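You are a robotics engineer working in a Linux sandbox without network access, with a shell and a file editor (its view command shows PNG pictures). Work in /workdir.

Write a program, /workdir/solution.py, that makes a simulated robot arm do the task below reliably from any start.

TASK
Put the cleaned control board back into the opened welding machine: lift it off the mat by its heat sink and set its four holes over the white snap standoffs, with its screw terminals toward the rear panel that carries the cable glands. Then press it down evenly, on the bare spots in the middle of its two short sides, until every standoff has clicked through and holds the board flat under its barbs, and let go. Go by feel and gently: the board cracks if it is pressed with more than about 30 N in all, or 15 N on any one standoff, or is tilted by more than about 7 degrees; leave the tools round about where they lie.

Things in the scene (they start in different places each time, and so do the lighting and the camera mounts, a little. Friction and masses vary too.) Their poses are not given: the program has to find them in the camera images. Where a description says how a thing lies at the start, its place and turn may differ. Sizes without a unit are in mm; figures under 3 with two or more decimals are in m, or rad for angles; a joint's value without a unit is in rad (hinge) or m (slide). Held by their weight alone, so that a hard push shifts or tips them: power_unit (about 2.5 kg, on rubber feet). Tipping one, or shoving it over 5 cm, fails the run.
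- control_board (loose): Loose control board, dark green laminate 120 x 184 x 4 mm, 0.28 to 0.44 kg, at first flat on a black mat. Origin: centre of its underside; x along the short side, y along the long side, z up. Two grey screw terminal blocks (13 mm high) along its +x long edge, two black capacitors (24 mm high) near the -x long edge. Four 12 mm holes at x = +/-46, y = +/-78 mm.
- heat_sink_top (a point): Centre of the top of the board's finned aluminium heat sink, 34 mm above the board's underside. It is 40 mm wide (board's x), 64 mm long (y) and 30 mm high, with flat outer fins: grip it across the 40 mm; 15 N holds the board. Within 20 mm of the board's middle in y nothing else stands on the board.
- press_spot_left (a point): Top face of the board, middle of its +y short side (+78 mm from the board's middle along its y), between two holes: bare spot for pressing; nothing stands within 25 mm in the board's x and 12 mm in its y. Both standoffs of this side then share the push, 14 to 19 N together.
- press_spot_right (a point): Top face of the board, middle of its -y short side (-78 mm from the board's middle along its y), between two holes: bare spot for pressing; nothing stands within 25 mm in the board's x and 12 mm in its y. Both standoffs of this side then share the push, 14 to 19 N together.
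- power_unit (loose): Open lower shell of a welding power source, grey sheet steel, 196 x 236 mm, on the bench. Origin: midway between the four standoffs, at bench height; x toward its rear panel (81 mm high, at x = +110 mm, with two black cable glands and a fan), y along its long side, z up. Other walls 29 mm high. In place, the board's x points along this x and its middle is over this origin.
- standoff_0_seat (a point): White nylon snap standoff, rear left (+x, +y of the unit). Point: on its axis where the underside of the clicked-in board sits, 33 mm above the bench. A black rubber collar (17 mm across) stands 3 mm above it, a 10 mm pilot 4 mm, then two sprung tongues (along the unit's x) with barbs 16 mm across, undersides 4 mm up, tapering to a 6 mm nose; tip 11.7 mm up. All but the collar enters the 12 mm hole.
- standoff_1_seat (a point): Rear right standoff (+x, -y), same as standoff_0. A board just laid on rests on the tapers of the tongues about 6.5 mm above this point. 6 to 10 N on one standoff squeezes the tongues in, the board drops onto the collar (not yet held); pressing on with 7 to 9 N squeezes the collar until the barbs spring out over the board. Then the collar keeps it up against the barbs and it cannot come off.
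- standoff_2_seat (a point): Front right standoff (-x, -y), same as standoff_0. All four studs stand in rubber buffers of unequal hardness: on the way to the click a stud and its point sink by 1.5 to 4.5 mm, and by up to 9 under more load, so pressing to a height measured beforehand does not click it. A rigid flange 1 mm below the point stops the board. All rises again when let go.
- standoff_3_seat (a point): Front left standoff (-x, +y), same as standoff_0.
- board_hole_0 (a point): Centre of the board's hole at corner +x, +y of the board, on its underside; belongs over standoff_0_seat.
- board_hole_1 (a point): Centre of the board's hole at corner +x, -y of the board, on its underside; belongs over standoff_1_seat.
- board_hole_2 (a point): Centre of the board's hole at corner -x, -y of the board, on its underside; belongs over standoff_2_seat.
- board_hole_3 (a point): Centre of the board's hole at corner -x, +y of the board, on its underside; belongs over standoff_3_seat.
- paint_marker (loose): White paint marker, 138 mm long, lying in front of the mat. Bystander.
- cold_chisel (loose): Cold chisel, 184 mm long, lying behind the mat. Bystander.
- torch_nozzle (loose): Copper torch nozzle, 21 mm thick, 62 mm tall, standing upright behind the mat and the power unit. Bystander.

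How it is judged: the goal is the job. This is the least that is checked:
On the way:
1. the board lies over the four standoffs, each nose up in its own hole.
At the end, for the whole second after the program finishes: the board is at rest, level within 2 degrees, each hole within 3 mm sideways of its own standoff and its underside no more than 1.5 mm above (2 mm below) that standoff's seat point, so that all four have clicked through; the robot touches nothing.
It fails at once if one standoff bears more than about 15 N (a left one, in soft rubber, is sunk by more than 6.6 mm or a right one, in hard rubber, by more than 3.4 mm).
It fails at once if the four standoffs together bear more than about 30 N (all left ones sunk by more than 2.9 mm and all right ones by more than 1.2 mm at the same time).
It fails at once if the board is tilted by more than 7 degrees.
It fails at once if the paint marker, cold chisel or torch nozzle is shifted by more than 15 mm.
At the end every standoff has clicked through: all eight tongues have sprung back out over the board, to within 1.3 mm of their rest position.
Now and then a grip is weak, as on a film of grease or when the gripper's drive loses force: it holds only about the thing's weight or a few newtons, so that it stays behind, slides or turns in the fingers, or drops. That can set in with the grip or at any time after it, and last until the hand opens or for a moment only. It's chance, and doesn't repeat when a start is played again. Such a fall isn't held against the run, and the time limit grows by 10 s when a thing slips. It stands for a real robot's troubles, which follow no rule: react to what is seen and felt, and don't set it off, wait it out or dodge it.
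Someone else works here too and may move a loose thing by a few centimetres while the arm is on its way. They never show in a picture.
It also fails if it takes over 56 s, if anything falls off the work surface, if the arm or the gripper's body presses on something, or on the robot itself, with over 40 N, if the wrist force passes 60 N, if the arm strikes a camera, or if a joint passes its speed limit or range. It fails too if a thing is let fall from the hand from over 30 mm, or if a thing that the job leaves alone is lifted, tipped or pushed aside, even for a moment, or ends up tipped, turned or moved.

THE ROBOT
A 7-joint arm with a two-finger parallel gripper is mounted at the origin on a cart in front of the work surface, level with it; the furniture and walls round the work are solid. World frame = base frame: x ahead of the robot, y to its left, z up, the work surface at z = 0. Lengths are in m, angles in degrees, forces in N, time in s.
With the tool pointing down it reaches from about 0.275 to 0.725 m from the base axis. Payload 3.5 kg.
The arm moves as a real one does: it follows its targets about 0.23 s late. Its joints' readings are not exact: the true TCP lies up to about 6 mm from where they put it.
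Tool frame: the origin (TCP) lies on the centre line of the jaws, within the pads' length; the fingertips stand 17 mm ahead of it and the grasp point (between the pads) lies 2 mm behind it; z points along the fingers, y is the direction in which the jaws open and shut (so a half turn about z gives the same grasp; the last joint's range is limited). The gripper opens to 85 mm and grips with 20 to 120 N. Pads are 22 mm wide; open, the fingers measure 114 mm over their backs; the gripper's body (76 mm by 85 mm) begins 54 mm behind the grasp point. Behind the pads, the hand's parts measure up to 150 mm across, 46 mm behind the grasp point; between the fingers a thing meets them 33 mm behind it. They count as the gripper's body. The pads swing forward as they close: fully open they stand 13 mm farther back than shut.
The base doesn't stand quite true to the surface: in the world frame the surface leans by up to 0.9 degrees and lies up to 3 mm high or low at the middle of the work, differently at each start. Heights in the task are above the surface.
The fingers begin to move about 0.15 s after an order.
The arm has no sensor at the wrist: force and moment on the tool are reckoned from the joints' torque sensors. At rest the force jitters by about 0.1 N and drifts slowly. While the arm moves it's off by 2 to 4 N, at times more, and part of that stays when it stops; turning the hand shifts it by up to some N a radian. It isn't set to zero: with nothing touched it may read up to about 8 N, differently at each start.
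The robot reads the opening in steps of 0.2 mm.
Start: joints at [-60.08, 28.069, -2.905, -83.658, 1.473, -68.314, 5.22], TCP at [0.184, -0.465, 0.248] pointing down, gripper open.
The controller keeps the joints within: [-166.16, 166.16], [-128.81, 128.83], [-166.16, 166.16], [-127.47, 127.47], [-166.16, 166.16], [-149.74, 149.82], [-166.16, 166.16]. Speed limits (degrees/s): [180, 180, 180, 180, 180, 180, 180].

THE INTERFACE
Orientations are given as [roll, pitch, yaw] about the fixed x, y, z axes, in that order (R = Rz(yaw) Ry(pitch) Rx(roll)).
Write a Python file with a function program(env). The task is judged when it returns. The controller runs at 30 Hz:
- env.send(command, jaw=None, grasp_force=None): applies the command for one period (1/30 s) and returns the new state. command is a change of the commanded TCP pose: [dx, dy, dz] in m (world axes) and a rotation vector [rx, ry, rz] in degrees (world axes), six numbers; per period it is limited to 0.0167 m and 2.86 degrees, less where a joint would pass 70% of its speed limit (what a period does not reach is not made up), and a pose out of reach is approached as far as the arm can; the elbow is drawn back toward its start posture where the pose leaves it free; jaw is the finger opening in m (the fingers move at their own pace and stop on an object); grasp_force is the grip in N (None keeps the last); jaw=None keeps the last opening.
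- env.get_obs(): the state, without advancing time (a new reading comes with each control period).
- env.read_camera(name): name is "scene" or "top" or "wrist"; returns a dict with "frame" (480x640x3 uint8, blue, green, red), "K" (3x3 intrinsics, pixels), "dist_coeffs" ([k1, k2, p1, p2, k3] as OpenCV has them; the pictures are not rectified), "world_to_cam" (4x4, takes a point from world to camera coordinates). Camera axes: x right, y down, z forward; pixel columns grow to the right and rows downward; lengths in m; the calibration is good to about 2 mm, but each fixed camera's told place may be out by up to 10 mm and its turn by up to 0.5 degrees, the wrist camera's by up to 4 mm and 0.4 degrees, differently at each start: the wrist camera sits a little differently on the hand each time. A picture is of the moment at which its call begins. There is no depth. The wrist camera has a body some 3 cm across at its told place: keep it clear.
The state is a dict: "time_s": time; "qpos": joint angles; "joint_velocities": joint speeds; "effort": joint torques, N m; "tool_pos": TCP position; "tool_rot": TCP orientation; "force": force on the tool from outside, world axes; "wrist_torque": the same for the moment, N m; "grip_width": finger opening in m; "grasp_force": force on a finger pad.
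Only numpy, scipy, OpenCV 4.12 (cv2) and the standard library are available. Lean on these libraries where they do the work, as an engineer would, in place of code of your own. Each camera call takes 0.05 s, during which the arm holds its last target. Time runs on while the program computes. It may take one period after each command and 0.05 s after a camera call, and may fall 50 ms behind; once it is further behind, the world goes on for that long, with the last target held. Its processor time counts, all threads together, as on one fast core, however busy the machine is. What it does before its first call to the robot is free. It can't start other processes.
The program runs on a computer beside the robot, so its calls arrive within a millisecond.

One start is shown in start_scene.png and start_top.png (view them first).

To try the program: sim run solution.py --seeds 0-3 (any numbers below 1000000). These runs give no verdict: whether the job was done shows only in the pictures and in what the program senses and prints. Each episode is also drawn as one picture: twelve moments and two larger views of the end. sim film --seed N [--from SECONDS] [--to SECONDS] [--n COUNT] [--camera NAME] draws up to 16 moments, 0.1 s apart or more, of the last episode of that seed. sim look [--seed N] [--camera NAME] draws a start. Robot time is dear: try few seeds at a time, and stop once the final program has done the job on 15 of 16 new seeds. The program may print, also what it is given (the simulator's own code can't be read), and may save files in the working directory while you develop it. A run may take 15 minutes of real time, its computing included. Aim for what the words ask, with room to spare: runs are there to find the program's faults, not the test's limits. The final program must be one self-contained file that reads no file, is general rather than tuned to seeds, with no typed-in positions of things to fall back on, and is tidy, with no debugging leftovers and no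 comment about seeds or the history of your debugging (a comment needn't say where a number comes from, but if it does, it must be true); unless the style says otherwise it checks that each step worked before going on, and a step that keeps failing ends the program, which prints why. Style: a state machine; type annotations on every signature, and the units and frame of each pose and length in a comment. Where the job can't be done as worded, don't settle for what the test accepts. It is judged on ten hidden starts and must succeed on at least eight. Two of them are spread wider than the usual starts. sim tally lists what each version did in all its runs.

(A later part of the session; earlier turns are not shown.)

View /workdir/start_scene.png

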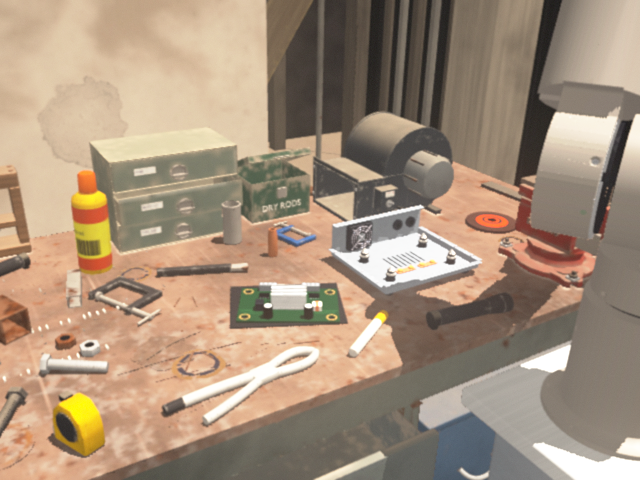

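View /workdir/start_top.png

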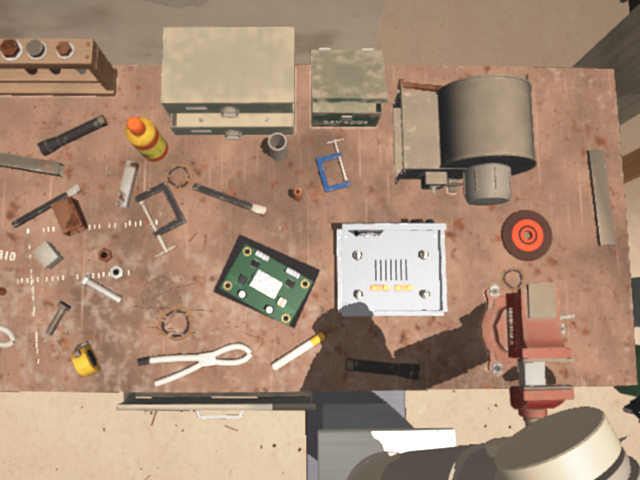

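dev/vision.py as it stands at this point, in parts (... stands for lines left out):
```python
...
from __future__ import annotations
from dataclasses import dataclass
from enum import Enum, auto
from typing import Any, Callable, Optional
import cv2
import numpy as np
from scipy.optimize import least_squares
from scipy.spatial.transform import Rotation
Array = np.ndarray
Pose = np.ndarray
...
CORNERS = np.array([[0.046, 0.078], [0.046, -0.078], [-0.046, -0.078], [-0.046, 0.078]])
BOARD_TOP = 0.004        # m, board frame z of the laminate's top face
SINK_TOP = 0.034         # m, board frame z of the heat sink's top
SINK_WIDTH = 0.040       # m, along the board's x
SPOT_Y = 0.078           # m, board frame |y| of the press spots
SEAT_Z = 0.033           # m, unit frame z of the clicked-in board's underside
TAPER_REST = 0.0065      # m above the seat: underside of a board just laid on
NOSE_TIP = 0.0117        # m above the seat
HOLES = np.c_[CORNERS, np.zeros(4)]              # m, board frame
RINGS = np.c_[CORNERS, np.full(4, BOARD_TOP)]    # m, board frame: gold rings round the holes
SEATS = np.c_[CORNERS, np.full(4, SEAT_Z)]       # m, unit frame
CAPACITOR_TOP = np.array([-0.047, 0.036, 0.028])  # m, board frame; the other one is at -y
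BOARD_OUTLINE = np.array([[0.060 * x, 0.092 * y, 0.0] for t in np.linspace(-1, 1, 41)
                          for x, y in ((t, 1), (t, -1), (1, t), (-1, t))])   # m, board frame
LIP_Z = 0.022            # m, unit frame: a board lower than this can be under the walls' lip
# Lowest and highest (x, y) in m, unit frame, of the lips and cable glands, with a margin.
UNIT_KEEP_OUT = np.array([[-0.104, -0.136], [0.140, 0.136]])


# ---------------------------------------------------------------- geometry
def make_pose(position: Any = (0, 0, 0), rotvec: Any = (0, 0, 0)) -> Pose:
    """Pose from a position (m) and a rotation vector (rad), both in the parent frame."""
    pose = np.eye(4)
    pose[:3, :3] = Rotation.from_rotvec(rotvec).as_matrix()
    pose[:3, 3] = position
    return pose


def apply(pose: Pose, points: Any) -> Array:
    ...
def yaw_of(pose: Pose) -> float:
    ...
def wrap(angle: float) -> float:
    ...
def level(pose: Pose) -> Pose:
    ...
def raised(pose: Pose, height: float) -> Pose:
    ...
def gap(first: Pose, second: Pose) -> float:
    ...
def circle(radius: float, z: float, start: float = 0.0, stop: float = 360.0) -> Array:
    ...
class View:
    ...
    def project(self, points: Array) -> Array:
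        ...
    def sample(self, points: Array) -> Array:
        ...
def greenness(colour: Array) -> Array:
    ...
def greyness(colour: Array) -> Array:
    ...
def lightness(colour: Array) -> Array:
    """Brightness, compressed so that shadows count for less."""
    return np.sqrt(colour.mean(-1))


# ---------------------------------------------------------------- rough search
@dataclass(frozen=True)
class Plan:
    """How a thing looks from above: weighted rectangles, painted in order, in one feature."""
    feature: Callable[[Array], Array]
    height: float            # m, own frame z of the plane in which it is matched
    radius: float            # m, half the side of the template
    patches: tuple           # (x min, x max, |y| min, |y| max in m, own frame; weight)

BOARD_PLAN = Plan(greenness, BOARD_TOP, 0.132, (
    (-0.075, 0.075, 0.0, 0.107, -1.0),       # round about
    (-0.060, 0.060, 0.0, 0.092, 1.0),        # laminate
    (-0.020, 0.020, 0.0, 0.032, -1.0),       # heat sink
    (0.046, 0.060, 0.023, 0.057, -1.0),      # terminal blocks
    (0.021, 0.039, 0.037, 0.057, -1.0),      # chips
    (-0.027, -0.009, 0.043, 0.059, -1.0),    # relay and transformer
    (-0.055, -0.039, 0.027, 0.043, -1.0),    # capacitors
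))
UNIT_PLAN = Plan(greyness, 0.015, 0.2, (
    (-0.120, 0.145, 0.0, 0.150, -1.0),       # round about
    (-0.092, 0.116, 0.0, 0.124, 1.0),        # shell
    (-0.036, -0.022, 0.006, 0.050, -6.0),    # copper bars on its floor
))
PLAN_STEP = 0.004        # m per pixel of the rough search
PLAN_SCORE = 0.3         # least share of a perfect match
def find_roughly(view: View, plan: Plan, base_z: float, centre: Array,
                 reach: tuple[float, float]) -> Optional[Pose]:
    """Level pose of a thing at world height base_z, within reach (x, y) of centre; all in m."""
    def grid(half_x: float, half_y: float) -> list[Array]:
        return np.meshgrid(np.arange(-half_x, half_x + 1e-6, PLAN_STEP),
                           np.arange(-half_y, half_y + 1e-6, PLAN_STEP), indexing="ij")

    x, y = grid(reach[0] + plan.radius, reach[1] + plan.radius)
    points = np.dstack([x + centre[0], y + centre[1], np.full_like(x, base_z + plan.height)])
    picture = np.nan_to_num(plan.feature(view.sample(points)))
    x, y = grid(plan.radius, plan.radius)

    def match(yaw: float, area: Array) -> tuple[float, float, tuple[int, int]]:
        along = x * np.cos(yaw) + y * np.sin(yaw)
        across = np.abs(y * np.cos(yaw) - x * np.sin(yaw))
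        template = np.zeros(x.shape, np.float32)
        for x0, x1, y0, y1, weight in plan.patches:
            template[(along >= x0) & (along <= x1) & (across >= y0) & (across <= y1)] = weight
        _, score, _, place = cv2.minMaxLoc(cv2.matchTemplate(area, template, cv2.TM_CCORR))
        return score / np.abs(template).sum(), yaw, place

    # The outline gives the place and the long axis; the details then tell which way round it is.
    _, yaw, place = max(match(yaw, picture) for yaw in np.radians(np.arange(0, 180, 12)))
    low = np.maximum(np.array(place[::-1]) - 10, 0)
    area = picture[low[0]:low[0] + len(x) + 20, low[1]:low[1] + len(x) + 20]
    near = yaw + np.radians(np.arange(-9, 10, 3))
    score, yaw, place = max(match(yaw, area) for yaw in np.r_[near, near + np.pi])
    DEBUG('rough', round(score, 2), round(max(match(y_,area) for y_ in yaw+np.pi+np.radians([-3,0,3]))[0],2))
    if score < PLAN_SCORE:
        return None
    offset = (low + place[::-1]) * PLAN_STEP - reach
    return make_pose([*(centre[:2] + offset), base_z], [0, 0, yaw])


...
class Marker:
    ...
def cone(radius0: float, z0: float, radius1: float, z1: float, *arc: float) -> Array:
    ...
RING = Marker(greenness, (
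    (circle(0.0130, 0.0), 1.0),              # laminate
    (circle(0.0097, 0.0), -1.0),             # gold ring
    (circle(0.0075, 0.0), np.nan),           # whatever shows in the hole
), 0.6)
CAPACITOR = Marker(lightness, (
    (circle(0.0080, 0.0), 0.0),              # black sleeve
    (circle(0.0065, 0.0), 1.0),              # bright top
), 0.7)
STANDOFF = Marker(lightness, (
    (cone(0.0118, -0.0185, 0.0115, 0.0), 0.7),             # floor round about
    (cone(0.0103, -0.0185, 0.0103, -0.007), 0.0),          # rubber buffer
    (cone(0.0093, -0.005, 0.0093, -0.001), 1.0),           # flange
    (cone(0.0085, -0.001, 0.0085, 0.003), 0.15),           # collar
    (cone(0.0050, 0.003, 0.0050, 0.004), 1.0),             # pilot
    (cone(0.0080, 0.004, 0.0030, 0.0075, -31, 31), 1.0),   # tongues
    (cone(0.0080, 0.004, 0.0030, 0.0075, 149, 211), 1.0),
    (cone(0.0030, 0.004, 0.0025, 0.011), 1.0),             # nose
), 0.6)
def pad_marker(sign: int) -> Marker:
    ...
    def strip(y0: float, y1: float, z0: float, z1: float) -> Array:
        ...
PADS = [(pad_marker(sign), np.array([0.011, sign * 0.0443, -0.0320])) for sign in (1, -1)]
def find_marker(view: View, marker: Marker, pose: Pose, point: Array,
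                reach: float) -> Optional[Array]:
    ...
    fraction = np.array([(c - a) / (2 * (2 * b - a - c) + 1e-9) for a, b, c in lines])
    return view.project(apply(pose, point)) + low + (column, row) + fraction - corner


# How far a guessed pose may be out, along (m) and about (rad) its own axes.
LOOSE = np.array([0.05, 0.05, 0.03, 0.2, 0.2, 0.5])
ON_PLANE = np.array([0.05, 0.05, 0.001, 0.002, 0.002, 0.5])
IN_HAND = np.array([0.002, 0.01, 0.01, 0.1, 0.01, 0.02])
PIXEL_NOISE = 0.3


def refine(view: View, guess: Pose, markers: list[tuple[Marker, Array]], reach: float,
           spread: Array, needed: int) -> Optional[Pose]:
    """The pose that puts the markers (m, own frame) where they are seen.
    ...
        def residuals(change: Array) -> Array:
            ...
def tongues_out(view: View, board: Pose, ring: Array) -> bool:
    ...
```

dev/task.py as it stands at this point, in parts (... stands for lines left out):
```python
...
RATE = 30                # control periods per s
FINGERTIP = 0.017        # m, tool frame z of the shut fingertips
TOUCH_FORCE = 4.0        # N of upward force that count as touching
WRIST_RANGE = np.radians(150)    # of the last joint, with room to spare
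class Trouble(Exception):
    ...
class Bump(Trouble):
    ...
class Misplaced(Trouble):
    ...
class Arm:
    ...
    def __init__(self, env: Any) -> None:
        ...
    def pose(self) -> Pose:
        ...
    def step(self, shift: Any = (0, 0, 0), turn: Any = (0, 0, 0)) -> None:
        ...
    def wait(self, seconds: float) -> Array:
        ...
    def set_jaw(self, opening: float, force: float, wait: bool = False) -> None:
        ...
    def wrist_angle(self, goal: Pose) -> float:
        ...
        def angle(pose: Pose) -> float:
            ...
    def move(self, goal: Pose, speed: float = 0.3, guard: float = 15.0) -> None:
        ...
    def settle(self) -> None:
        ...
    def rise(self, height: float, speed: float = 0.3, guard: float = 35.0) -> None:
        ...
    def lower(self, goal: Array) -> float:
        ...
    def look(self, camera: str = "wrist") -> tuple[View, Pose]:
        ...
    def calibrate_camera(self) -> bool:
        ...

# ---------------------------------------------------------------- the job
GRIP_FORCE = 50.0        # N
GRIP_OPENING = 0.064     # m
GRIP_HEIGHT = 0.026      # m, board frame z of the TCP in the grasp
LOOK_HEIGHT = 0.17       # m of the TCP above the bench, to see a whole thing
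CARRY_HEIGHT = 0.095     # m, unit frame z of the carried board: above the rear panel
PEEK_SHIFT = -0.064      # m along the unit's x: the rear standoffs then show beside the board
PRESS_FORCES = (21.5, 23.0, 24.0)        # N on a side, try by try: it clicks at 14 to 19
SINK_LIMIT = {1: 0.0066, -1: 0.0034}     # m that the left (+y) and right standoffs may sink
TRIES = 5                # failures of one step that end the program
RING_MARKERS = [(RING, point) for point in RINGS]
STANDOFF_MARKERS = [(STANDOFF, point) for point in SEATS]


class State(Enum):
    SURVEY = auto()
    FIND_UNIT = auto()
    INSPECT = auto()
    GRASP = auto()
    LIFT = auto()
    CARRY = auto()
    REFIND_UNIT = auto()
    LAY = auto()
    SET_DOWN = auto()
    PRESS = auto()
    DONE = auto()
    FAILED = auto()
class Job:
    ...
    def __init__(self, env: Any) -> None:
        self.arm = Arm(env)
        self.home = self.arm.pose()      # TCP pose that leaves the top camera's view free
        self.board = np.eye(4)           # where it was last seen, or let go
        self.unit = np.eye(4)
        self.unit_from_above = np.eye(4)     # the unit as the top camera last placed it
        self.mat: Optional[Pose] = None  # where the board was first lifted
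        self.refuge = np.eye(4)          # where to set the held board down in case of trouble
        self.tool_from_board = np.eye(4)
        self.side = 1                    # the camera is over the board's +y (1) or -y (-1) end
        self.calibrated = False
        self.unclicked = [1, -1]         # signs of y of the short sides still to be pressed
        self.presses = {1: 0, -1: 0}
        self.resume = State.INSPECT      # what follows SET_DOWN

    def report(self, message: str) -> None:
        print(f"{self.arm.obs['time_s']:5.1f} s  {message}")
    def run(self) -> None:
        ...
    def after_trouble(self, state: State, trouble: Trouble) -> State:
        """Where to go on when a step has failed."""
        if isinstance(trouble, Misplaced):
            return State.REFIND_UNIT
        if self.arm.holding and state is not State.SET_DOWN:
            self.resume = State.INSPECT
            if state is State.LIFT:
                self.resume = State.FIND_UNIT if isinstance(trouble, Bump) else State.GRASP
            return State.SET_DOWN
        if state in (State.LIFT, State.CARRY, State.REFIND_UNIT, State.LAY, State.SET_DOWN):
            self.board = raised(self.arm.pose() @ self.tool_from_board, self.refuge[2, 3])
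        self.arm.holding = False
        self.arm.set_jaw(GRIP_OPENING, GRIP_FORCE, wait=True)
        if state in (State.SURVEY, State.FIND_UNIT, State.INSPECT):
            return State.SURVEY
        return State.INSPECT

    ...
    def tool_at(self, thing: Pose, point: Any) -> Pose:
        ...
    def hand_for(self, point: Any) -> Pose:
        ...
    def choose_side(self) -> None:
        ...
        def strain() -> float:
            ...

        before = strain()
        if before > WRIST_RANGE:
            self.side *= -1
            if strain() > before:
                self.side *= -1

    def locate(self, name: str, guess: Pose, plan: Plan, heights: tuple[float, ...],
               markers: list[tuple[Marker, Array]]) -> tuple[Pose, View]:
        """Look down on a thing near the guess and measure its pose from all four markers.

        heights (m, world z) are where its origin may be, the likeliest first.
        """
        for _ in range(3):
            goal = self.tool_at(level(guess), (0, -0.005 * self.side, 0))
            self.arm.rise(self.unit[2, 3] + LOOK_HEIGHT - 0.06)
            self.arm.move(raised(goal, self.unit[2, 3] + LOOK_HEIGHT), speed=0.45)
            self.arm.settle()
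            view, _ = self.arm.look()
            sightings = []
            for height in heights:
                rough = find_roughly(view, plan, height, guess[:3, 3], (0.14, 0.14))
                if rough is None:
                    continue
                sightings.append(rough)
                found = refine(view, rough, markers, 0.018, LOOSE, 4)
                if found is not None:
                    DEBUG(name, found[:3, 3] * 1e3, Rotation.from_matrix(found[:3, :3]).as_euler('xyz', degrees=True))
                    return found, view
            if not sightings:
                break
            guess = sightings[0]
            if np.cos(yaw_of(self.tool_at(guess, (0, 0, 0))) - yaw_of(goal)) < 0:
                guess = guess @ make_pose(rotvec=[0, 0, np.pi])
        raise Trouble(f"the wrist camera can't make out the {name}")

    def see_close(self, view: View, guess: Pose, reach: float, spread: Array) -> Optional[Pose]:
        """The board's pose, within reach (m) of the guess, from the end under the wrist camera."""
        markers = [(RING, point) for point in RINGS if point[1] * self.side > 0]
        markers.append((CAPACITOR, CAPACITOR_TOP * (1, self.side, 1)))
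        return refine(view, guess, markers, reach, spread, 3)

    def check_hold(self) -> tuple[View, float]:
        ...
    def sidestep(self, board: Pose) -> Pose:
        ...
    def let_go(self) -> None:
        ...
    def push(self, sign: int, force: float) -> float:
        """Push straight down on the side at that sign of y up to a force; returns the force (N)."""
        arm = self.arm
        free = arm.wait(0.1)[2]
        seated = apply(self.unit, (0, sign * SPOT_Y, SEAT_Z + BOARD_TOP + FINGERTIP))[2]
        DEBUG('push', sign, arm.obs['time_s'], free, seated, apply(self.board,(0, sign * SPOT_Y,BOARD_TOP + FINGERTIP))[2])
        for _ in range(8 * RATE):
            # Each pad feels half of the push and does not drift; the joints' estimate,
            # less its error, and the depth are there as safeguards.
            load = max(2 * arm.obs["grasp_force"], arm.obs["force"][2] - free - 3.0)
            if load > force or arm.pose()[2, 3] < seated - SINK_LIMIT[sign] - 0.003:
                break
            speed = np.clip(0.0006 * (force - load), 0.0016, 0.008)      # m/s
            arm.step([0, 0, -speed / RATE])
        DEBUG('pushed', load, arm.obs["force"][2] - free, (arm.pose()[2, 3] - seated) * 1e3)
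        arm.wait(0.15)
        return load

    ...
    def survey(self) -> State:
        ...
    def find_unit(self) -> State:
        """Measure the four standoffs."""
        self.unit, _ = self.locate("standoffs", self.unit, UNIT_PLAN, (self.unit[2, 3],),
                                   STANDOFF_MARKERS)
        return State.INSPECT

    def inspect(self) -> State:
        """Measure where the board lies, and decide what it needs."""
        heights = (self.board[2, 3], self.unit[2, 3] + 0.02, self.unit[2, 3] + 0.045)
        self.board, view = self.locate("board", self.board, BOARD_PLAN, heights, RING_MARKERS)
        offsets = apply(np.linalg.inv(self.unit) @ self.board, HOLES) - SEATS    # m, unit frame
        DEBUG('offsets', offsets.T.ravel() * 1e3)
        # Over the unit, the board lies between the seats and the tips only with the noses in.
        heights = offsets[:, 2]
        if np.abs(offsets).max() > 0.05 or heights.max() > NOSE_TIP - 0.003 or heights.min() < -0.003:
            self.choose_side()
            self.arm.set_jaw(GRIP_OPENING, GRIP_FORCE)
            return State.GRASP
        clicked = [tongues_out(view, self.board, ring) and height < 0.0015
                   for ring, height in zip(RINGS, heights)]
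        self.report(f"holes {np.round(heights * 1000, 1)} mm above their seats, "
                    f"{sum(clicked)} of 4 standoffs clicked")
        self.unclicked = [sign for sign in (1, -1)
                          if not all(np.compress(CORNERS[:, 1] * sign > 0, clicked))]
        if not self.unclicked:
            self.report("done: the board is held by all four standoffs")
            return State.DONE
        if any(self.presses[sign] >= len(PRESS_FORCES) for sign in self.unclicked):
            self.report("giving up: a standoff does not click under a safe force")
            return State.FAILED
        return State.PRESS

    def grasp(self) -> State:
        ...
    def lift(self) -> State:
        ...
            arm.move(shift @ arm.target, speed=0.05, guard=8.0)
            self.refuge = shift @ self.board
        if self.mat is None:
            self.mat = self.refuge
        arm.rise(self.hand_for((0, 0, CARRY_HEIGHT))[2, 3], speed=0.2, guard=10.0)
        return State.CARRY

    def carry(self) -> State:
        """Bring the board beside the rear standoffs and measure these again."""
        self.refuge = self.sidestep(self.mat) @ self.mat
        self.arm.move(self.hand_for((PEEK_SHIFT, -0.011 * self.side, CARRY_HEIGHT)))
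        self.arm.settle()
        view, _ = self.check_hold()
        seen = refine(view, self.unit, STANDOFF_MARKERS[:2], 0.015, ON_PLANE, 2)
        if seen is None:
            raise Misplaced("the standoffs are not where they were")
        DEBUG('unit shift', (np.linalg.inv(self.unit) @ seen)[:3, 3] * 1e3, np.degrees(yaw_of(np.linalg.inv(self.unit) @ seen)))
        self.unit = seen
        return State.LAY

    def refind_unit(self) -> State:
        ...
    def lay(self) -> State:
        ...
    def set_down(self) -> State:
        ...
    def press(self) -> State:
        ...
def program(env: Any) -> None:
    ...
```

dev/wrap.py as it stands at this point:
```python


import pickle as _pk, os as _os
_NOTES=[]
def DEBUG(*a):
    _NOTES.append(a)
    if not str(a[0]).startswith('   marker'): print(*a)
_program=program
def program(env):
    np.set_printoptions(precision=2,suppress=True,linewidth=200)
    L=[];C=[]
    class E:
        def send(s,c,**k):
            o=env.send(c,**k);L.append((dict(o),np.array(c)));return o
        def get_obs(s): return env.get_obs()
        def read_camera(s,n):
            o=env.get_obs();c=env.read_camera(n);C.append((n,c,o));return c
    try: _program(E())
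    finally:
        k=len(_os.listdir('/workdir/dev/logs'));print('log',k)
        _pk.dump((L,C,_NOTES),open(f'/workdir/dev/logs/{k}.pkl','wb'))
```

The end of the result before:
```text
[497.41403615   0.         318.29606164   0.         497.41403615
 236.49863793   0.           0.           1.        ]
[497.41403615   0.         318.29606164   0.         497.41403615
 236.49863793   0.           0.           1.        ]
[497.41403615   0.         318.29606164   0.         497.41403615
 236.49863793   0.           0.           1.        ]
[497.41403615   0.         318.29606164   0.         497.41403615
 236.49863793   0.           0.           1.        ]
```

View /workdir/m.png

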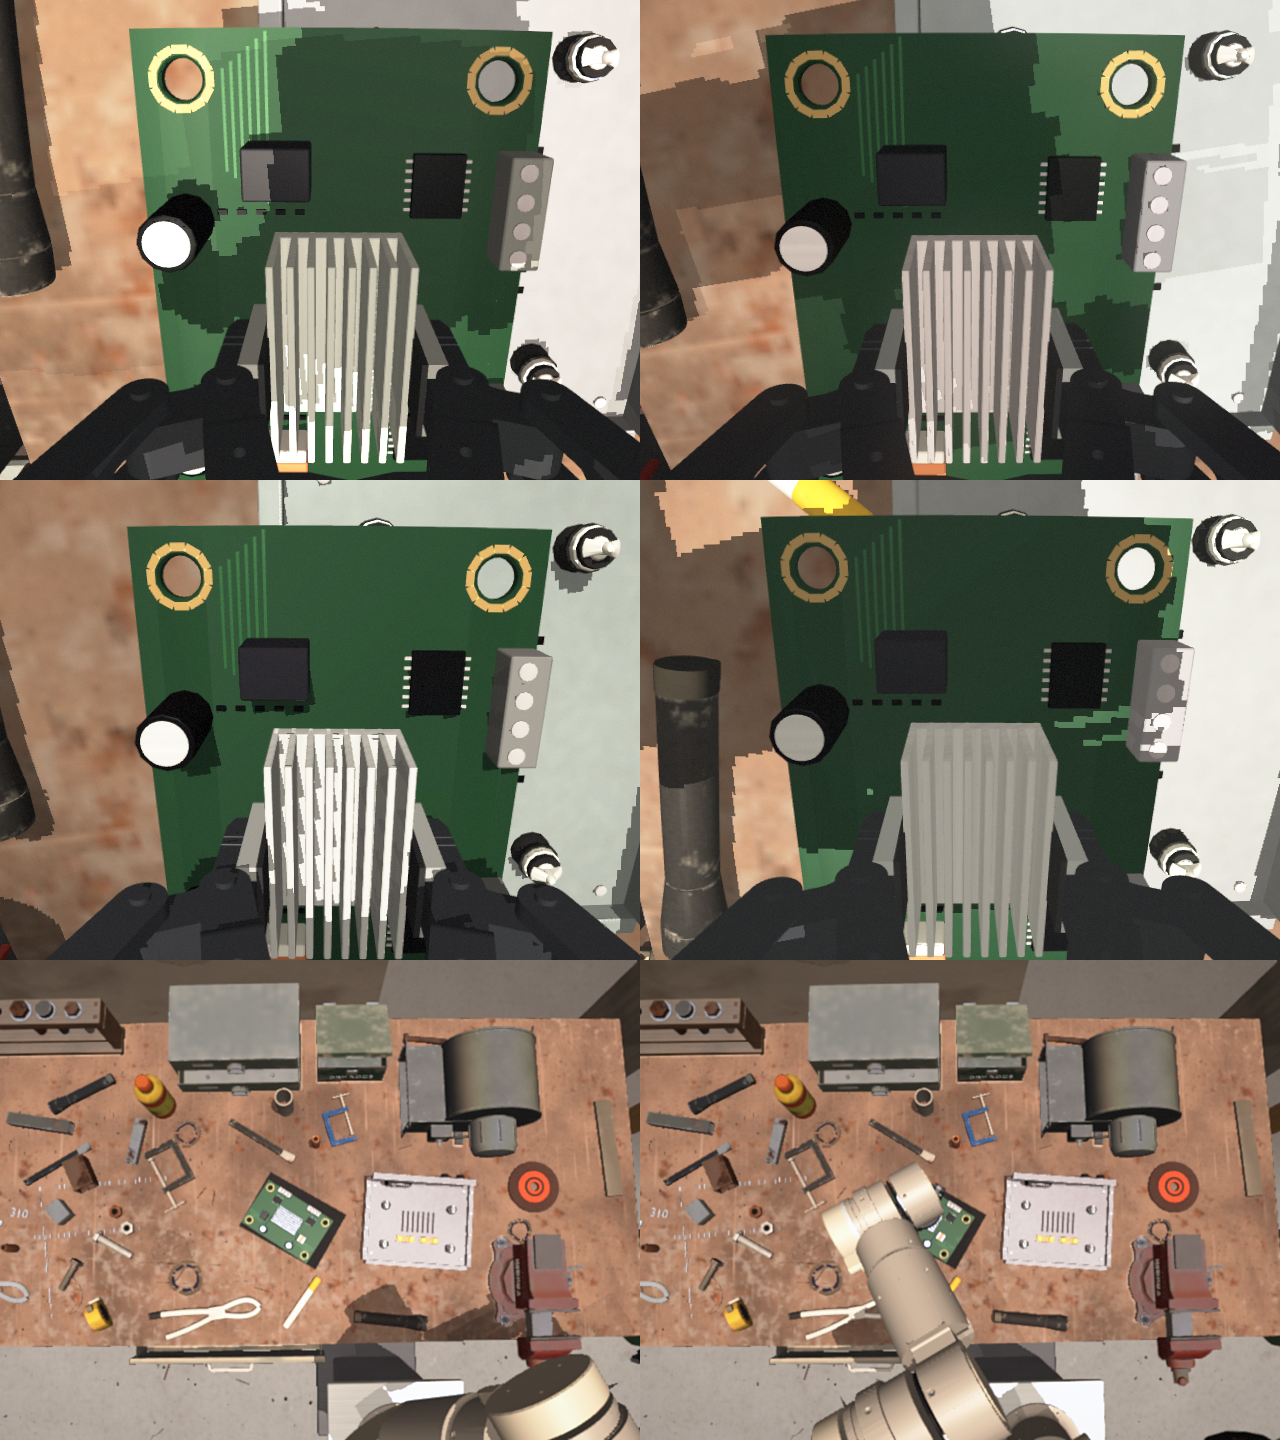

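```bash
cd /workdir/dev; python3 - <<'E'
s=open('vision.py').read()
old=s[s.index("    # The outline gives"):s.index("    if score < PLAN_SCORE")]
s=s.replace(old,'''    # The outline gives the place and the sides; the details then tell which way round it is.
    _, yaw, place = max(match(yaw, picture) for yaw in np.radians(np.arange(0, 180, 12)))
    low = np.maximum(np.array(place[::-1]) - 12, 0)
    area = picture[low[0]:low[0] + len(x) + 24, low[1]:low[1] + len(x) + 24]
    turns = np.add.outer([0, 90, 180, 270], np.arange(-9, 10, 3)).ravel()
    score, yaw, place = max(match(yaw + turn, area) for turn in np.radians(turns))
    DEBUG('rough', round(score, 2), [round(max(match(y_,area) for y_ in yaw+k*np.pi/2+np.radians([-3,0,3]))[0],2) for k in (1,2,3)])
''')
s=s.replace("IN_HAND = np","UNTURNED = np.array([0.05, 0.05, 0.0005, 0.001, 0.001, 0.001])\nIN_HAND = np")
open('vision.py','w').write(s)
s=open('task.py').read()
s=s.replace('''PEEK_SHIFT = -0.064      # m along the unit's x: the rear standoffs then show beside the board
''','''# Places (m, unit frame, camera at +y) for the held board at which rear standoffs show beside it.
PEEK_AT_ONE = np.array([-0.064, -0.008, CARRY_HEIGHT])
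PEEK_AT_BOTH = np.array([-0.084, -0.012, 0.140])
''')
a=s.index('    def carry(');b=s.index('    def lay(')
s=s[:a]+'''    def peek(self, place: Array) -> View:
        """A wrist picture with the held board at a place (m, unit frame, camera at +y)."""
        self.refuge = self.sidestep(self.mat) @ self.mat
        self.arm.move(self.hand_for(place * (1, self.side, 1)))
        self.arm.settle()
        return self.check_hold()[0]

    def carry(self) -> State:
        """Bring the board to the unit and see from one standoff that this has stayed put."""
        nearest = STANDOFF_MARKERS[0 if self.side > 0 else 1]
        seen = refine(self.peek(PEEK_AT_ONE), self.unit, [nearest], 0.004, UNTURNED, 1)
        if seen is None or gap(seen, self.unit) > 0.002:
            raise Misplaced("the standoffs are not where they were")
        DEBUG('unit shift', (np.linalg.inv(self.unit) @ seen)[:3, 3] * 1e3)
        self.unit = seen
        return State.LAY

    def refind_unit(self) -> State:
        """See from the top camera how the unit has been moved, then measure two standoffs."""
        arm = self.arm
        self.refuge = self.mat
        height = self.hand_for((0, 0, CARRY_HEIGHT))[2, 3]
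        arm.rise(height, speed=0.1)
        arm.move(raised(self.mat @ np.linalg.inv(self.tool_from_board), height))
        arm.wait(0.3)
        rough = find_roughly(arm.look("top")[0], UNIT_PLAN, 0.0, self.unit[:3, 3], (0.1, 0.1))
        if rough is None:
            raise Trouble("the top camera shows no power unit")
        self.unit = rough @ np.linalg.inv(self.unit_from_above) @ self.unit
        self.unit_from_above = rough
        seen = refine(self.peek(PEEK_AT_BOTH), self.unit, STANDOFF_MARKERS[:2], 0.02, ON_PLANE, 2)
        if seen is None:
            raise Trouble("the standoffs don't show beside the board")
        DEBUG('unit shift', (np.linalg.inv(self.unit) @ seen)[:3, 3] * 1e3, np.degrees(yaw_of(np.linalg.inv(self.unit) @ seen)))
        self.unit = seen
        return State.LAY

'''+s[b:]
s=s.replace('''            self.resume = State.INSPECT
            if state is State.LIFT:
                self.resume = State.FIND_UNIT if isinstance(trouble, Bump) else State.GRASP
''','''            if state is State.REFIND_UNIT or (state is State.LIFT and isinstance(trouble, Bump)):
                self.resume = State.FIND_UNIT
            else:
                self.resume = State.GRASP if state is State.LIFT else State.INSPECT
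''')
s=s.replace('''        for _ in range(8 * RATE):
''','''        spot = arm.pose()[:2, 3]
        for _ in range(8 * RATE):
''').replace("arm.step([0, 0, -speed / RATE])","arm.step(np.r_[spot - arm.pose()[:2, 3], -speed] / RATE)")
s=s.replace("(0, -0.005 * self.side, 0))\n            self.arm.rise","(0, 0, 0))\n            self.arm.rise")
open('task.py','w').write(s)
E
cat > t5.py <<'E'
import pickle,sys,glob
def DEBUG(*a):
    if a[0]=='rough': print(*a,end=' ')
exec(open('vision.py').read())
np.set_printoptions(precision=3,suppress=True,linewidth=200)
V=lambda c:View(c['frame'],c['K'],c['dist_coeffs'],c['world_to_cam'])
def sh(T): return None if T is None else (T[:3,3],np.degrees(yaw_of(T)).round())
for k in range(1,6):
    L,C,N=pickle.load(open(f'logs/{k}.pkl','rb'));c=C[2]
    print(sh(find_roughly(V(c[1]),UNIT_PLAN,0,c[2]['tool_pos'],(.14,.14))))
v=V(C[0][1])
for f in sorted(glob.glob('../pics/look_*.png'),key=lambda s:int(s[13:-4]))[7:]:
    v.frame=cv2.imread(f)
    for p in (BOARD_PLAN,UNIT_PLAN): print(sh(find_roughly(v,p,0,np.array([.5,0]),(.24,.6))),end=' | ')
    print()
E
cd ..; for s in $(seq 100 123); do sim look --seed $s --camera top >/dev/null; done; cd dev; python3 t5.py | sed 's/np.float[0-9]*//g'
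```

```text
rough 0.58 [(0.5), (0.45), (0.51)] (array([0.541, 0.103, 0.   ]), (12.0))
rough 0.61 [(0.49), (0.49), (0.49)] (array([ 0.516, -0.069,  0.   ]), (-6.0))
rough 0.6 [(0.46), (0.48), (0.48)] (array([ 0.527, -0.065,  0.   ]), (-9.0))
rough 0.58 [(0.44), (0.44), (0.44)] (array([ 0.535, -0.057,  0.   ]), (-9.0))
rough 0.6 [(0.53), (0.56), (0.44)] (array([0.532, 0.059, 0.   ]), (-90.0))
rough 0.66 [(0.22), (0.51), (0.22)] (array([0.516, 0.3  , 0.   ]), (12.0)) | rough 0.81 [(0.55), (0.65), (0.56)] (array([0.52, 0.02, 0.  ]), (-9.0)) | 
rough 0.72 [(0.24), (0.55), (0.25)] (array([0.5  , 0.408, 0.   ]), (-6.0)) | rough 0.82 [(0.52), (0.69), (0.55)] (array([0.532, 0.084, 0.   ]), (0.0)) | 
rough 0.72 [(0.25), (0.57), (0.25)] (array([0.48 , 0.252, 0.   ]), (3.0)) | rough 0.75 [(0.52), (0.57), (0.53)] (array([ 0.532, -0.112,  0.   ]), (-6.0)) | 
rough 0.73 [(0.25), (0.55), (0.25)] (array([0.464, 0.332, 0.   ]), (15.0)) | rough 0.81 [(0.53), (0.66), (0.53)] (array([0.516, 0.036, 0.   ]), (6.0)) | 
rough 0.66 [(0.24), (0.51), (0.24)] (array([0.48 , 0.336, 0.   ]), (3.0)) | rough 0.75 [(0.55), (0.57), (0.56)] (array([ 0.516, -0.008,  0.   ]), (-9.0)) | 
rough 0.7 [(0.25), (0.52), (0.24)] (array([0.472, 0.364, 0.   ]), (15.0)) | rough 0.81 [(0.53), (0.67), (0.56)] (array([0.52 , 0.048, 0.   ]), (3.0)) | 
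rough 0.68 [(0.25), (0.52), (0.23)] (array([0.44 , 0.324, 0.   ]), (6.0)) | rough 0.78 [(0.56), (0.62), (0.56)] (array([ 0.504, -0.008,  0.   ]), (0.0)) | 
rough 0.74 [(0.25), (0.56), (0.24)] (array([0.508, 0.232, 0.   ]), (6.0)) | rough 0.83 [(0.54), (0.65), (0.54)] (array([ 0.484, -0.068,  0.   ]), (6.0)) | 
rough 0.66 [(0.24), (0.5), (0.23)] (array([0.5  , 0.268, 0.   ]), (24.0)) | rough 0.8 [(0.53), (0.61), (0.54)] (array([ 0.48 , -0.056,  0.   ]), (-6.0)) | 
rough 0.66 [(0.24), (0.51), (0.23)] (array([0.5 , 0.32, 0.  ]), (-12.0)) | rough 0.79 [(0.54), (0.6), (0.55)] (array([ 0.472, -0.096,  0.   ]), (-6.0)) | 
rough 0.7 [(0.25), (0.53), (0.25)] (array([0.452, 0.368, 0.   ]), (3.0)) | rough 0.84 [(0.53), (0.67), (0.55)] (array([0.46 , 0.084, 0.   ]), (0.0)) | 
rough 0.66 [(0.26), (0.5), (0.24)] (array([0.428, 0.372, 0.   ]), (15.0)) | rough 0.81 [(0.55), (0.61), (0.55)] (array([0.524, 0.008, 0.   ]), (6.0)) | 
rough 0.72 [(0.24), (0.55), (0.24)] (array([0.504, 0.252, 0.   ]), (-36.0)) | rough 0.81 [(0.51), (0.62), (0.55)] (array([0.492, 0.008, 0.   ]), (-9.0)) | 
rough 0.74 [(0.25), (0.57), (0.23)] (array([0.532, 0.332, 0.   ]), (3.0)) | rough 0.83 [(0.49), (0.67), (0.5)] (array([0.476, 0.004, 0.   ]), (9.0)) | 
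rough 0.74 [(0.25), (0.56), (0.25)] (array([0.528, 0.348, 0.   ]), (-12.0)) | rough 0.82 [(0.55), (0.67), (0.56)] (array([0.508, 0.04 , 0.   ]), (3.0)) | 
rough 0.72 [(0.25), (0.57), (0.24)] (array([0.556, 0.264, 0.   ]), (-15.0)) | rough 0.8 [(0.52), (0.64), (0.53)] (array([ 0.476, -0.04 ,  0.   ]), (6.0)) | 
rough 0.69 [(0.26), (0.54), (0.25)] (array([0.44 , 0.344, 0.   ]), (0.0)) | rough 0.8 [(0.53), (0.65), (0.53)] (array([ 0.452, -0.036,  0.   ]), (6.0)) | 
rough 0.74 [(0.24), (0.57), (0.24)] (array([0.568, 0.224, 0.   ]), (-36.0)) | rough 0.83 [(0.5), (0.65), (0.52)] (array([ 0.48 , -0.028,  0.   ]), (-6.0)) | 
rough 0.75 [(0.24), (0.57), (0.23)] (array([0.532, 0.292, 0.   ]), (24.0)) | rough 0.84 [(0.5), (0.67), (0.53)] (array([0.476, 0.044, 0.   ]), (-6.0)) | 
rough 0.65 [(0.23), (0.51), (0.22)] (array([0.456, 0.376, 0.   ]), (-3.0)) | rough 0.78 [(0.52), (0.61), (0.54)] (array([0.532, 0.044, 0.   ]), (-6.0)) | 
rough 0.72 [(0.26), (0.54), (0.25)] (array([0.472, 0.34 , 0.   ]), (-18.0)) | rough 0.78 [(0.54), (0.67), (0.55)] (array([0.544, 0.024, 0.   ]), (3.0)) | 
rough 0.72 [(0.25), (0.57), (0.23)] (array([0.46 , 0.404, 0.   ]), (-21.0)) | rough 0.8 [(0.48), (0.63), (0.5)] (array([ 0.504, -0.064,  0.   ]), (3.0)) | 
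rough 0.7 [(0.23), (0.52), (0.24)] (array([0.516, 0.36 , 0.   ]), (-24.0)) | rough 0.8 [(0.54), (0.61), (0.54)] (array([ 0.488, -0.016,  0.   ]), (-6.0)) | 
rough 0.56 [(0.23), (0.52), (0.2)] (array([0.504, 0.312, 0.   ]), (-39.0)) | rough 0.83 [(0.53), (0.64), (0.55)] (array([0.5 , 0.02, 0.  ]), (-9.0)) |
```

```bash
cd /workdir/dev; python3 - <<'E'
s=open('vision.py').read()
s=s.replace('''                 reach: tuple[float, float]) -> Optional[Pose]:
    """Level pose of a thing at world height base_z, within reach (x, y) of centre; all in m."""''','''                 reach: tuple[float, float], heading: Optional[float] = None) -> Optional[Pose]:
    """Level pose of a thing at height base_z, within reach (x, y) of centre; all in m, world.

    With a heading (rad, world), only turns within 30 degrees of it are tried.
    """''')
old=s[s.index("    # The outline gives"):s.index("    if score < PLAN_SCORE")]
s=s.replace(old,'''    # The outline gives the place and the sides; the details then tell which way round it is.
    if heading is None:
        yaws, quarters = np.radians(np.arange(0, 180, 12)), [0, 90, 180, 270]
    else:
        yaws, quarters = heading + np.radians(np.arange(-24, 25, 12)), [0]
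    _, yaw, place = max(match(yaw, picture) for yaw in yaws)
    low = np.maximum(np.array(place[::-1]) - 12, 0)
    area = picture[low[0]:low[0] + len(x) + 24, low[1]:low[1] + len(x) + 24]
    turns = np.add.outer(quarters, np.arange(-9, 10, 3)).ravel()
    score, yaw, place = max(match(yaw + turn, area) for turn in np.radians(turns))
    DEBUG('rough', round(score, 2))
''')
s=s.replace('''    patches: tuple           # (x min, x max, |y| min, |y| max in m, own frame; weight)
''','''    patches: tuple           # (x min, x max, |y| min, |y| max in m, own frame; weight)
''')
open('vision.py','w').write(s)
s=open('task.py').read()
a=s.index('    def locate(');b=s.index('    def see_close(')
s=s[:a]+'''    def locate(self, name: str, guess: Pose, plan: Plan, markers: list[tuple[Marker, Array]],
               heights: tuple[float, ...], heading: Optional[float]) -> tuple[Pose, View]:
        """Look down on a thing near the guess and measure its pose from all four markers.

        heights (m, world z) are where its origin may be, the likeliest first; heading (rad,
        world) is about where its x axis points, if that is known.
        """
        goal = self.tool_at(level(guess), (0, 0, 0))
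        for _ in range(3):
            self.arm.rise(self.unit[2, 3] + LOOK_HEIGHT - 0.06)
            self.arm.move(raised(goal, self.unit[2, 3] + LOOK_HEIGHT), speed=0.45)
            self.arm.settle()
            view, _ = self.arm.look()
            sightings = []
            for height in heights:
                rough = find_roughly(view, plan, height, goal[:3, 3], (0.14, 0.14), heading)
                if rough is None:
                    continue
                sightings.append(rough)
                found = refine(view, rough, markers, 0.018, LOOSE, 4)
                if found is not None:
                    DEBUG(name, found[:3, 3] * 1e3, Rotation.from_matrix(found[:3, :3]).as_euler('xyz', degrees=True))
                    return found, view
            if not sightings:
                break
            # Partly hidden: centre the hand over it, by the shorter turn.
            turn = wrap(2 * (yaw_of(self.tool_at(sightings[0], (0, 0, 0))) - yaw_of(goal))) / 2
            goal = make_pose(rotvec=[0, 0, turn]) @ goal
            goal[:3, 3] = sightings[0][:3, 3]
        raise Trouble(f"the wrist camera can't make out the {name}")

    def right_way_round(self, view: View, board: Pose) -> Pose:
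        """The board's pose or its half turn, whichever has the capacitors where they are seen."""
        def capacitors(pose: Pose) -> int:
            return sum(find_marker(view, CAPACITOR, pose, CAPACITOR_TOP * (1, sign, 1), 0.002)
                       is not None for sign in (1, -1))

        DEBUG('caps', capacitors(board), capacitors(board @ make_pose(rotvec=[0, 0, np.pi])))
        return max(board, board @ make_pose(rotvec=[0, 0, np.pi]), key=capacitors)

'''+s[b:]
s=s.replace('''UNIT_PLAN, (self.unit[2, 3],),
                                   STANDOFF_MARKERS)''','''UNIT_PLAN, STANDOFF_MARKERS,
                                   (self.unit[2, 3],), yaw_of(self.unit))''')
s=s.replace('''        self.board, view = self.locate("board", self.board, BOARD_PLAN, heights, RING_MARKERS)
''','''        board, view = self.locate("board", self.board, BOARD_PLAN, RING_MARKERS, heights, None)
        self.board = self.right_way_round(view, board)
''').replace('''        rough = find_roughly(arm.look("top")[0], UNIT_PLAN, 0.0, self.unit[:3, 3], (0.1, 0.1))
''','''        rough = find_roughly(arm.look("top")[0], UNIT_PLAN, 0.0, self.unit[:3, 3], (0.1, 0.1),
                             yaw_of(self.unit))
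''')
open('task.py','w').write(s)
E
sed -i 's/c\[2\]\[.tool_pos.\],(.14,.14))/c[2]["tool_pos"],(.14,.14),0.)/; s/\[7:\]/[-1:]/' t5.py; python3 t5.py
cat vision.py task.py wrap.py > dev.py; cd ..; sim run dev/dev.py --seeds 5,123,108,117 | grep -v -e settle -e rough -e ' fit' -e dips
```

View /workdir/pics/look_31.png

```text
rough 0.58 (array([0.541, 0.103, 0.   ]), np.float64(12.0))
rough 0.61 (array([ 0.516, -0.069,  0.   ]), np.float64(-6.0))
rough 0.6 (array([ 0.527, -0.065,  0.   ]), np.float64(-9.0))
rough 0.58 (array([ 0.535, -0.057,  0.   ]), np.float64(-12.0))
rough 0.53 (array([0.504, 0.067, 0.   ]), np.float64(0.0))
rough 0.56 (array([0.504, 0.312, 0.   ]), np.float64(-39.0)) | rough 0.83 (array([0.5 , 0.02, 0.  ]), np.float64(-9.0)) | 
seed 5: ran (32.94 s, 0.72 s of it while the program computed)
  peaks (forces smoothed over 0.04 s; joint_speed as a share of its limit): {'wrist_N': 24.45, 'joint_speed': 0.37}
  printed:
    == SURVEY 0.00
    calib [1.11 1.05 0.16] [  81.26   -5.22 -126.12]
    == FIND_UNIT 0.20
    standoffs [515.26 -62.77  -2.23] [ 0.99 -0.33 -5.22]
    == INSPECT 4.46
    board [535.84 247.6    3.53] [  1.16   0.36 -33.94]
    caps 2 0
    offsets [ 24.1  -50.87 -39.55  35.42 279.3  298.49 342.71 323.51 -32.54 -32.9  -32.63 -32.26]
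    == GRASP 6.59
    pregrasp gap 0.6871835858510016
    in hand 0.039176 [-0.69 -0.02 26.  ] [-0.22  0.05  0.09]
    == LIFT 9.62
    hold [-0.02  0.02 -0.05] 53.57252061367035
    sidestep [0. 0. 0.]
    == CARRY 10.96
    hold [0.02 0.12 0.11] 53.62143516540527
    unit shift [-0.13 -0.47 -0.  ]
    == LAY 13.36
    hold [-0.01 -0.   -0.06] 53.61814320087433
    hold [-0.02 -0.   -0.08] 53.607165813446045
    lower [ 0.02  0.05 -0.38] 4.658052469077526
    == INSPECT 17.38
    board [515.08 -63.62  35.6 ] [ 0.77 -0.28 -5.2 ]
    caps 2 0
    offsets [0.22 0.27 0.27 0.22 0.27 0.27 0.24 0.24 4.49 5.11 5.19 4.57]
     19.0 s  holes [4.5 5.1 5.2 4.6] mm above their seats, 0 of 4 standoffs clicked
    == PRESS 19.04
    push 1 21.125 0.7964374248556707 0.05310312559719538 0.05764111529301495
    pushed 21.561730317771435 20.993701294909197 -5.928217221844625
     24.3 s  pressed the left side with 21.6 N
    push -1 26.825 0.27140600228098427 0.050401096135894975 0.05555688949377702
    pushed 21.56517486087978 21.362340399998573 -3.0655664834196434
     29.4 s  pressed the right side with 21.6 N
    == INSPECT 29.93
    board [515.6  -63.62  29.72] [ 0.72 -0.25 -5.31]
    caps 2 0
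    offsets [ 0.84  0.61  0.61  0.84  0.14  0.14  0.28  0.27 -1.48 -0.74 -0.61 -1.36]
     31.4 s  holes [-1.5 -0.7 -0.6 -1.4] mm above their seats, 4 of 4 standoffs clicked
     31.4 s  done: the board is held by all four standoffs
    log 9
seed 123: ran (32.85 s, 0.67 s of it while the program computed)
  peaks (forces smoothed over 0.04 s; joint_speed as a share of its limit): {'wrist_N': 23.5, 'joint_speed': 0.35}; upsets: ['power_unit was moved 18 mm at 2.1 s']
  printed:
    == SURVEY 0.00
    calib [-2.05 -0.47 -3.54] [  81.27   -5.23 -126.13]
    == FIND_UNIT 0.19
    standoffs [521.25   6.91   2.52] [ 0.71 -0.06 -7.49]
    == INSPECT 4.47
    board [499.44 308.17   6.84] [  0.76   0.35 -29.76]
    caps 2 0
    offsets [-34.74 -93.88 -87.01 -27.87 272.62 284.27 319.15 307.5  -32.3  -32.5  -32.29 -32.08]
    == GRASP 6.66
    pregrasp gap 0.8841187486302914
    in hand 0.039176 [-0.5  -0.08 26.27] [-0.08  0.09  0.03]
    == LIFT 9.76
    hold [0.03 0.02 0.24] 54.13121223449707
    sidestep [-0.  0.  0.]
    == CARRY 11.09
    hold [0.01 0.09 0.05] 54.17432427406311
    unit shift [ 0.12 -0.54  0.  ]
    == LAY 13.49
    hold [-0.01 -0.   -0.05] 54.172008633613586
    hold [-0.03  0.   -0.17] 54.16505992412567
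    lower [ 0.07  0.14 -1.02] 4.375106302311114
    == INSPECT 17.38
    board [521.33   6.21  40.93] [ 0.56  0.01 -7.47]
    caps 2 0
    offsets [0.07 0.11 0.11 0.07 0.35 0.35 0.33 0.32 5.15 5.57 5.68 5.26]
     19.0 s  holes [5.1 5.6 5.7 5.3] mm above their seats, 0 of 4 standoffs clicked
    == PRESS 19.04
    push 1 21.0417 -1.3723787984495708 0.05747688883245983 0.06268680577655633
    pushed 21.54316082596779 22.95609004438323 -5.103893224997693
     24.3 s  pressed the left side with 21.5 N
    push -1 26.775 -1.8255514822967747 0.0555379562039211 0.06116762821942444
    pushed 21.64269458502531 20.281242537371302 -1.9880106050602224
     29.3 s  pressed the right side with 21.6 N
    == INSPECT 29.84
    board [521.75   6.11  35.03] [ 0.56 -0.07 -7.64]
    caps 2 0
    offsets [ 0.72  0.3   0.3   0.72  0.09  0.09  0.33  0.33 -0.68 -0.27 -0.29 -0.7 ]
     31.3 s  holes [-0.7 -0.3 -0.3 -0.7] mm above their seats, 4 of 4 standoffs clicked
     31.3 s  done: the board is held by all four standoffs
    log 7
seed 108: ran (32.5 s, 0.52 s of it while the program computed)
  peaks (forces smoothed over 0.04 s; joint_speed as a share of its limit): {'wrist_N': 23.91, 'joint_speed': 0.21}; upsets: ['power_unit was moved 27 mm at 2.3 s']
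  printed:
    == SURVEY 0.00
    calib [-4.41 -0.39  0.29] [  81.27   -5.22 -126.12]
    == FIND_UNIT 0.13
    standoffs [483.14 -62.54   1.04] [ 0.81 -1.12 -3.82]
    == INSPECT 4.38
    board [506.88 279.52   5.96] [ 0.33 -1.2  26.1 ]
    caps 2 0
    offsets [-44.06  33.74  46.   -31.8  355.47 376.26 330.37 309.58 -32.83 -33.33 -33.06 -32.56]
    == GRASP 6.69
    pregrasp gap 0.6346472070022793
    in hand 0.039176 [-0.56 -0.06 25.99] [-0.38  0.04  0.09]
    == LIFT 9.62
    hold [0.02 0.   0.16] 52.971460819244385
    sidestep [0. 0. 0.]
    == CARRY 10.96
    hold [0.03 0.04 0.11] 52.94549524784088
    unit shift [ 0.08 -0.84  0.  ]
    == LAY 13.46
    hold [ 0.   -0.01  0.04] 52.955891489982605
    hold [-0.01 -0.01 -0.01] 52.95670688152313
    lower [ 0.07  0.03 -1.85] 4.352478215864949
    == INSPECT 17.21
    board [482.61 -63.56  39.37] [ 0.47 -0.96 -3.76]
    caps 2 0
    offsets [0.11 0.29 0.29 0.11 0.38 0.38 0.28 0.28 4.75 5.67 5.93 5.01]
     19.0 s  holes [4.8 5.7 5.9 5. ] mm above their seats, 0 of 4 standoffs clicked
    == PRESS 18.98
    push 1 20.875 -3.4673668265664404 0.056116604772668506 0.06100831239422794
    pushed 21.623189225792885 20.17967878175374 -5.5226504470286955
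     24.0 s  pressed the left side with 21.6 N
    push -1 26.475 -4.965008911268066 0.0539107065423775 0.05972154408547466
    pushed 21.561764096841216 22.120903394255834 -2.410041260914195
     29.0 s  pressed the right side with 21.6 N
    == INSPECT 29.54
    board [483.1  -63.5   33.47] [ 0.44 -1.07 -3.92]
    caps 2 0
    offsets [ 0.7   0.44  0.45  0.7   0.26  0.26  0.41  0.41 -1.12 -0.1  -0.02 -1.03]
     31.0 s  holes [-1.1 -0.1 -0.  -1. ] mm above their seats, 4 of 4 standoffs clicked
     31.0 s  done: the board is held by all four standoffs
    log 6
seed 117: ran (32.66 s, 0.54 s of it while the program computed)
  peaks (forces smoothed over 0.04 s; joint_speed as a share of its limit): {'wrist_N': 23.39, 'joint_speed': 0.36}; upsets: ['power_unit was moved 29 mm at 2.2 s']
  printed:
    == SURVEY 0.00
    calib [-0.27  0.18  2.11] [  81.27   -5.22 -126.12]
    == FIND_UNIT 0.15
    standoffs [509.41   7.5    0.82] [ 0.87 -0.39 -3.31]
    == INSPECT 3.63
    board [575.15 239.     5.31] [  1.05   0.15 -32.67]
    caps 2 0
    offsets [ 84.62   8.13  19.95  96.44 202.37 222.41 267.52 247.48 -32.35 -32.63 -32.52 -32.24]
    == GRASP 5.63
    pregrasp gap 0.8850997914471264
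    in hand 0.039009999999999996 [ 0.94 -0.16 26.79] [-0.11 -0.01  0.09]
    == LIFT 8.73
    hold [-0.01  0.01 -0.06] 53.462687730789185
    sidestep [ 3.23 11.56  0.2 ]
    == CARRY 10.55
    hold [-0.03  0.12  0.04] 53.48913788795471
    unit shift [-0.01 -0.07 -0.  ]
    == LAY 12.85
    hold [ 0.01 -0.01  0.07] 53.48282754421234
    hold [-0.02  0.   -0.04] 53.47744166851044
    lower [ 0.29  0.25 -0.71] 4.577715190112872
    == INSPECT 16.83
    board [509.31   6.94  38.91] [ 0.73 -0.35 -3.3 ]
    caps 2 0
    offsets [0.17 0.22 0.22 0.17 0.1  0.1  0.08 0.08 4.87 5.25 5.32 4.94]
     18.5 s  holes [4.9 5.2 5.3 4.9] mm above their seats, 0 of 4 standoffs clicked
    == PRESS 18.50
    push 1 20.6417 -0.8265787611515556 0.05599719220906248 0.06090633788347212
    pushed 21.62729188799858 21.806828353140883 -5.635896813375007
     23.9 s  pressed the left side with 21.6 N
    push -1 26.4417 -2.2225254977648103 0.053631492208296154 0.058915346805813285
    pushed 21.649009929969907 21.397319773681136 -2.8753154798839624
     29.1 s  pressed the right side with 21.6 N
    == INSPECT 29.64
    board [509.82   6.9   33.09] [ 0.73 -0.39 -3.44]
    caps 2 0
    offsets [ 0.85  0.5   0.5   0.85 -0.11 -0.11  0.09  0.09 -0.92 -0.54 -0.54 -0.92]
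     31.1 s  holes [-0.9 -0.5 -0.5 -0.9] mm above their seats, 4 of 4 standoffs clicked
     31.1 s  done: the board is held by all four standoffs
    log 8
seed 5 drawn, picture: /workdir/pics/film_12_5.png
seed 108 drawn, picture: /workdir/pics/film_12_108.png
seed 117 drawn, picture: /workdir/pics/film_12_117.png
seed 123 drawn, picture: /workdir/pics/film_12_123.png
4 run
```

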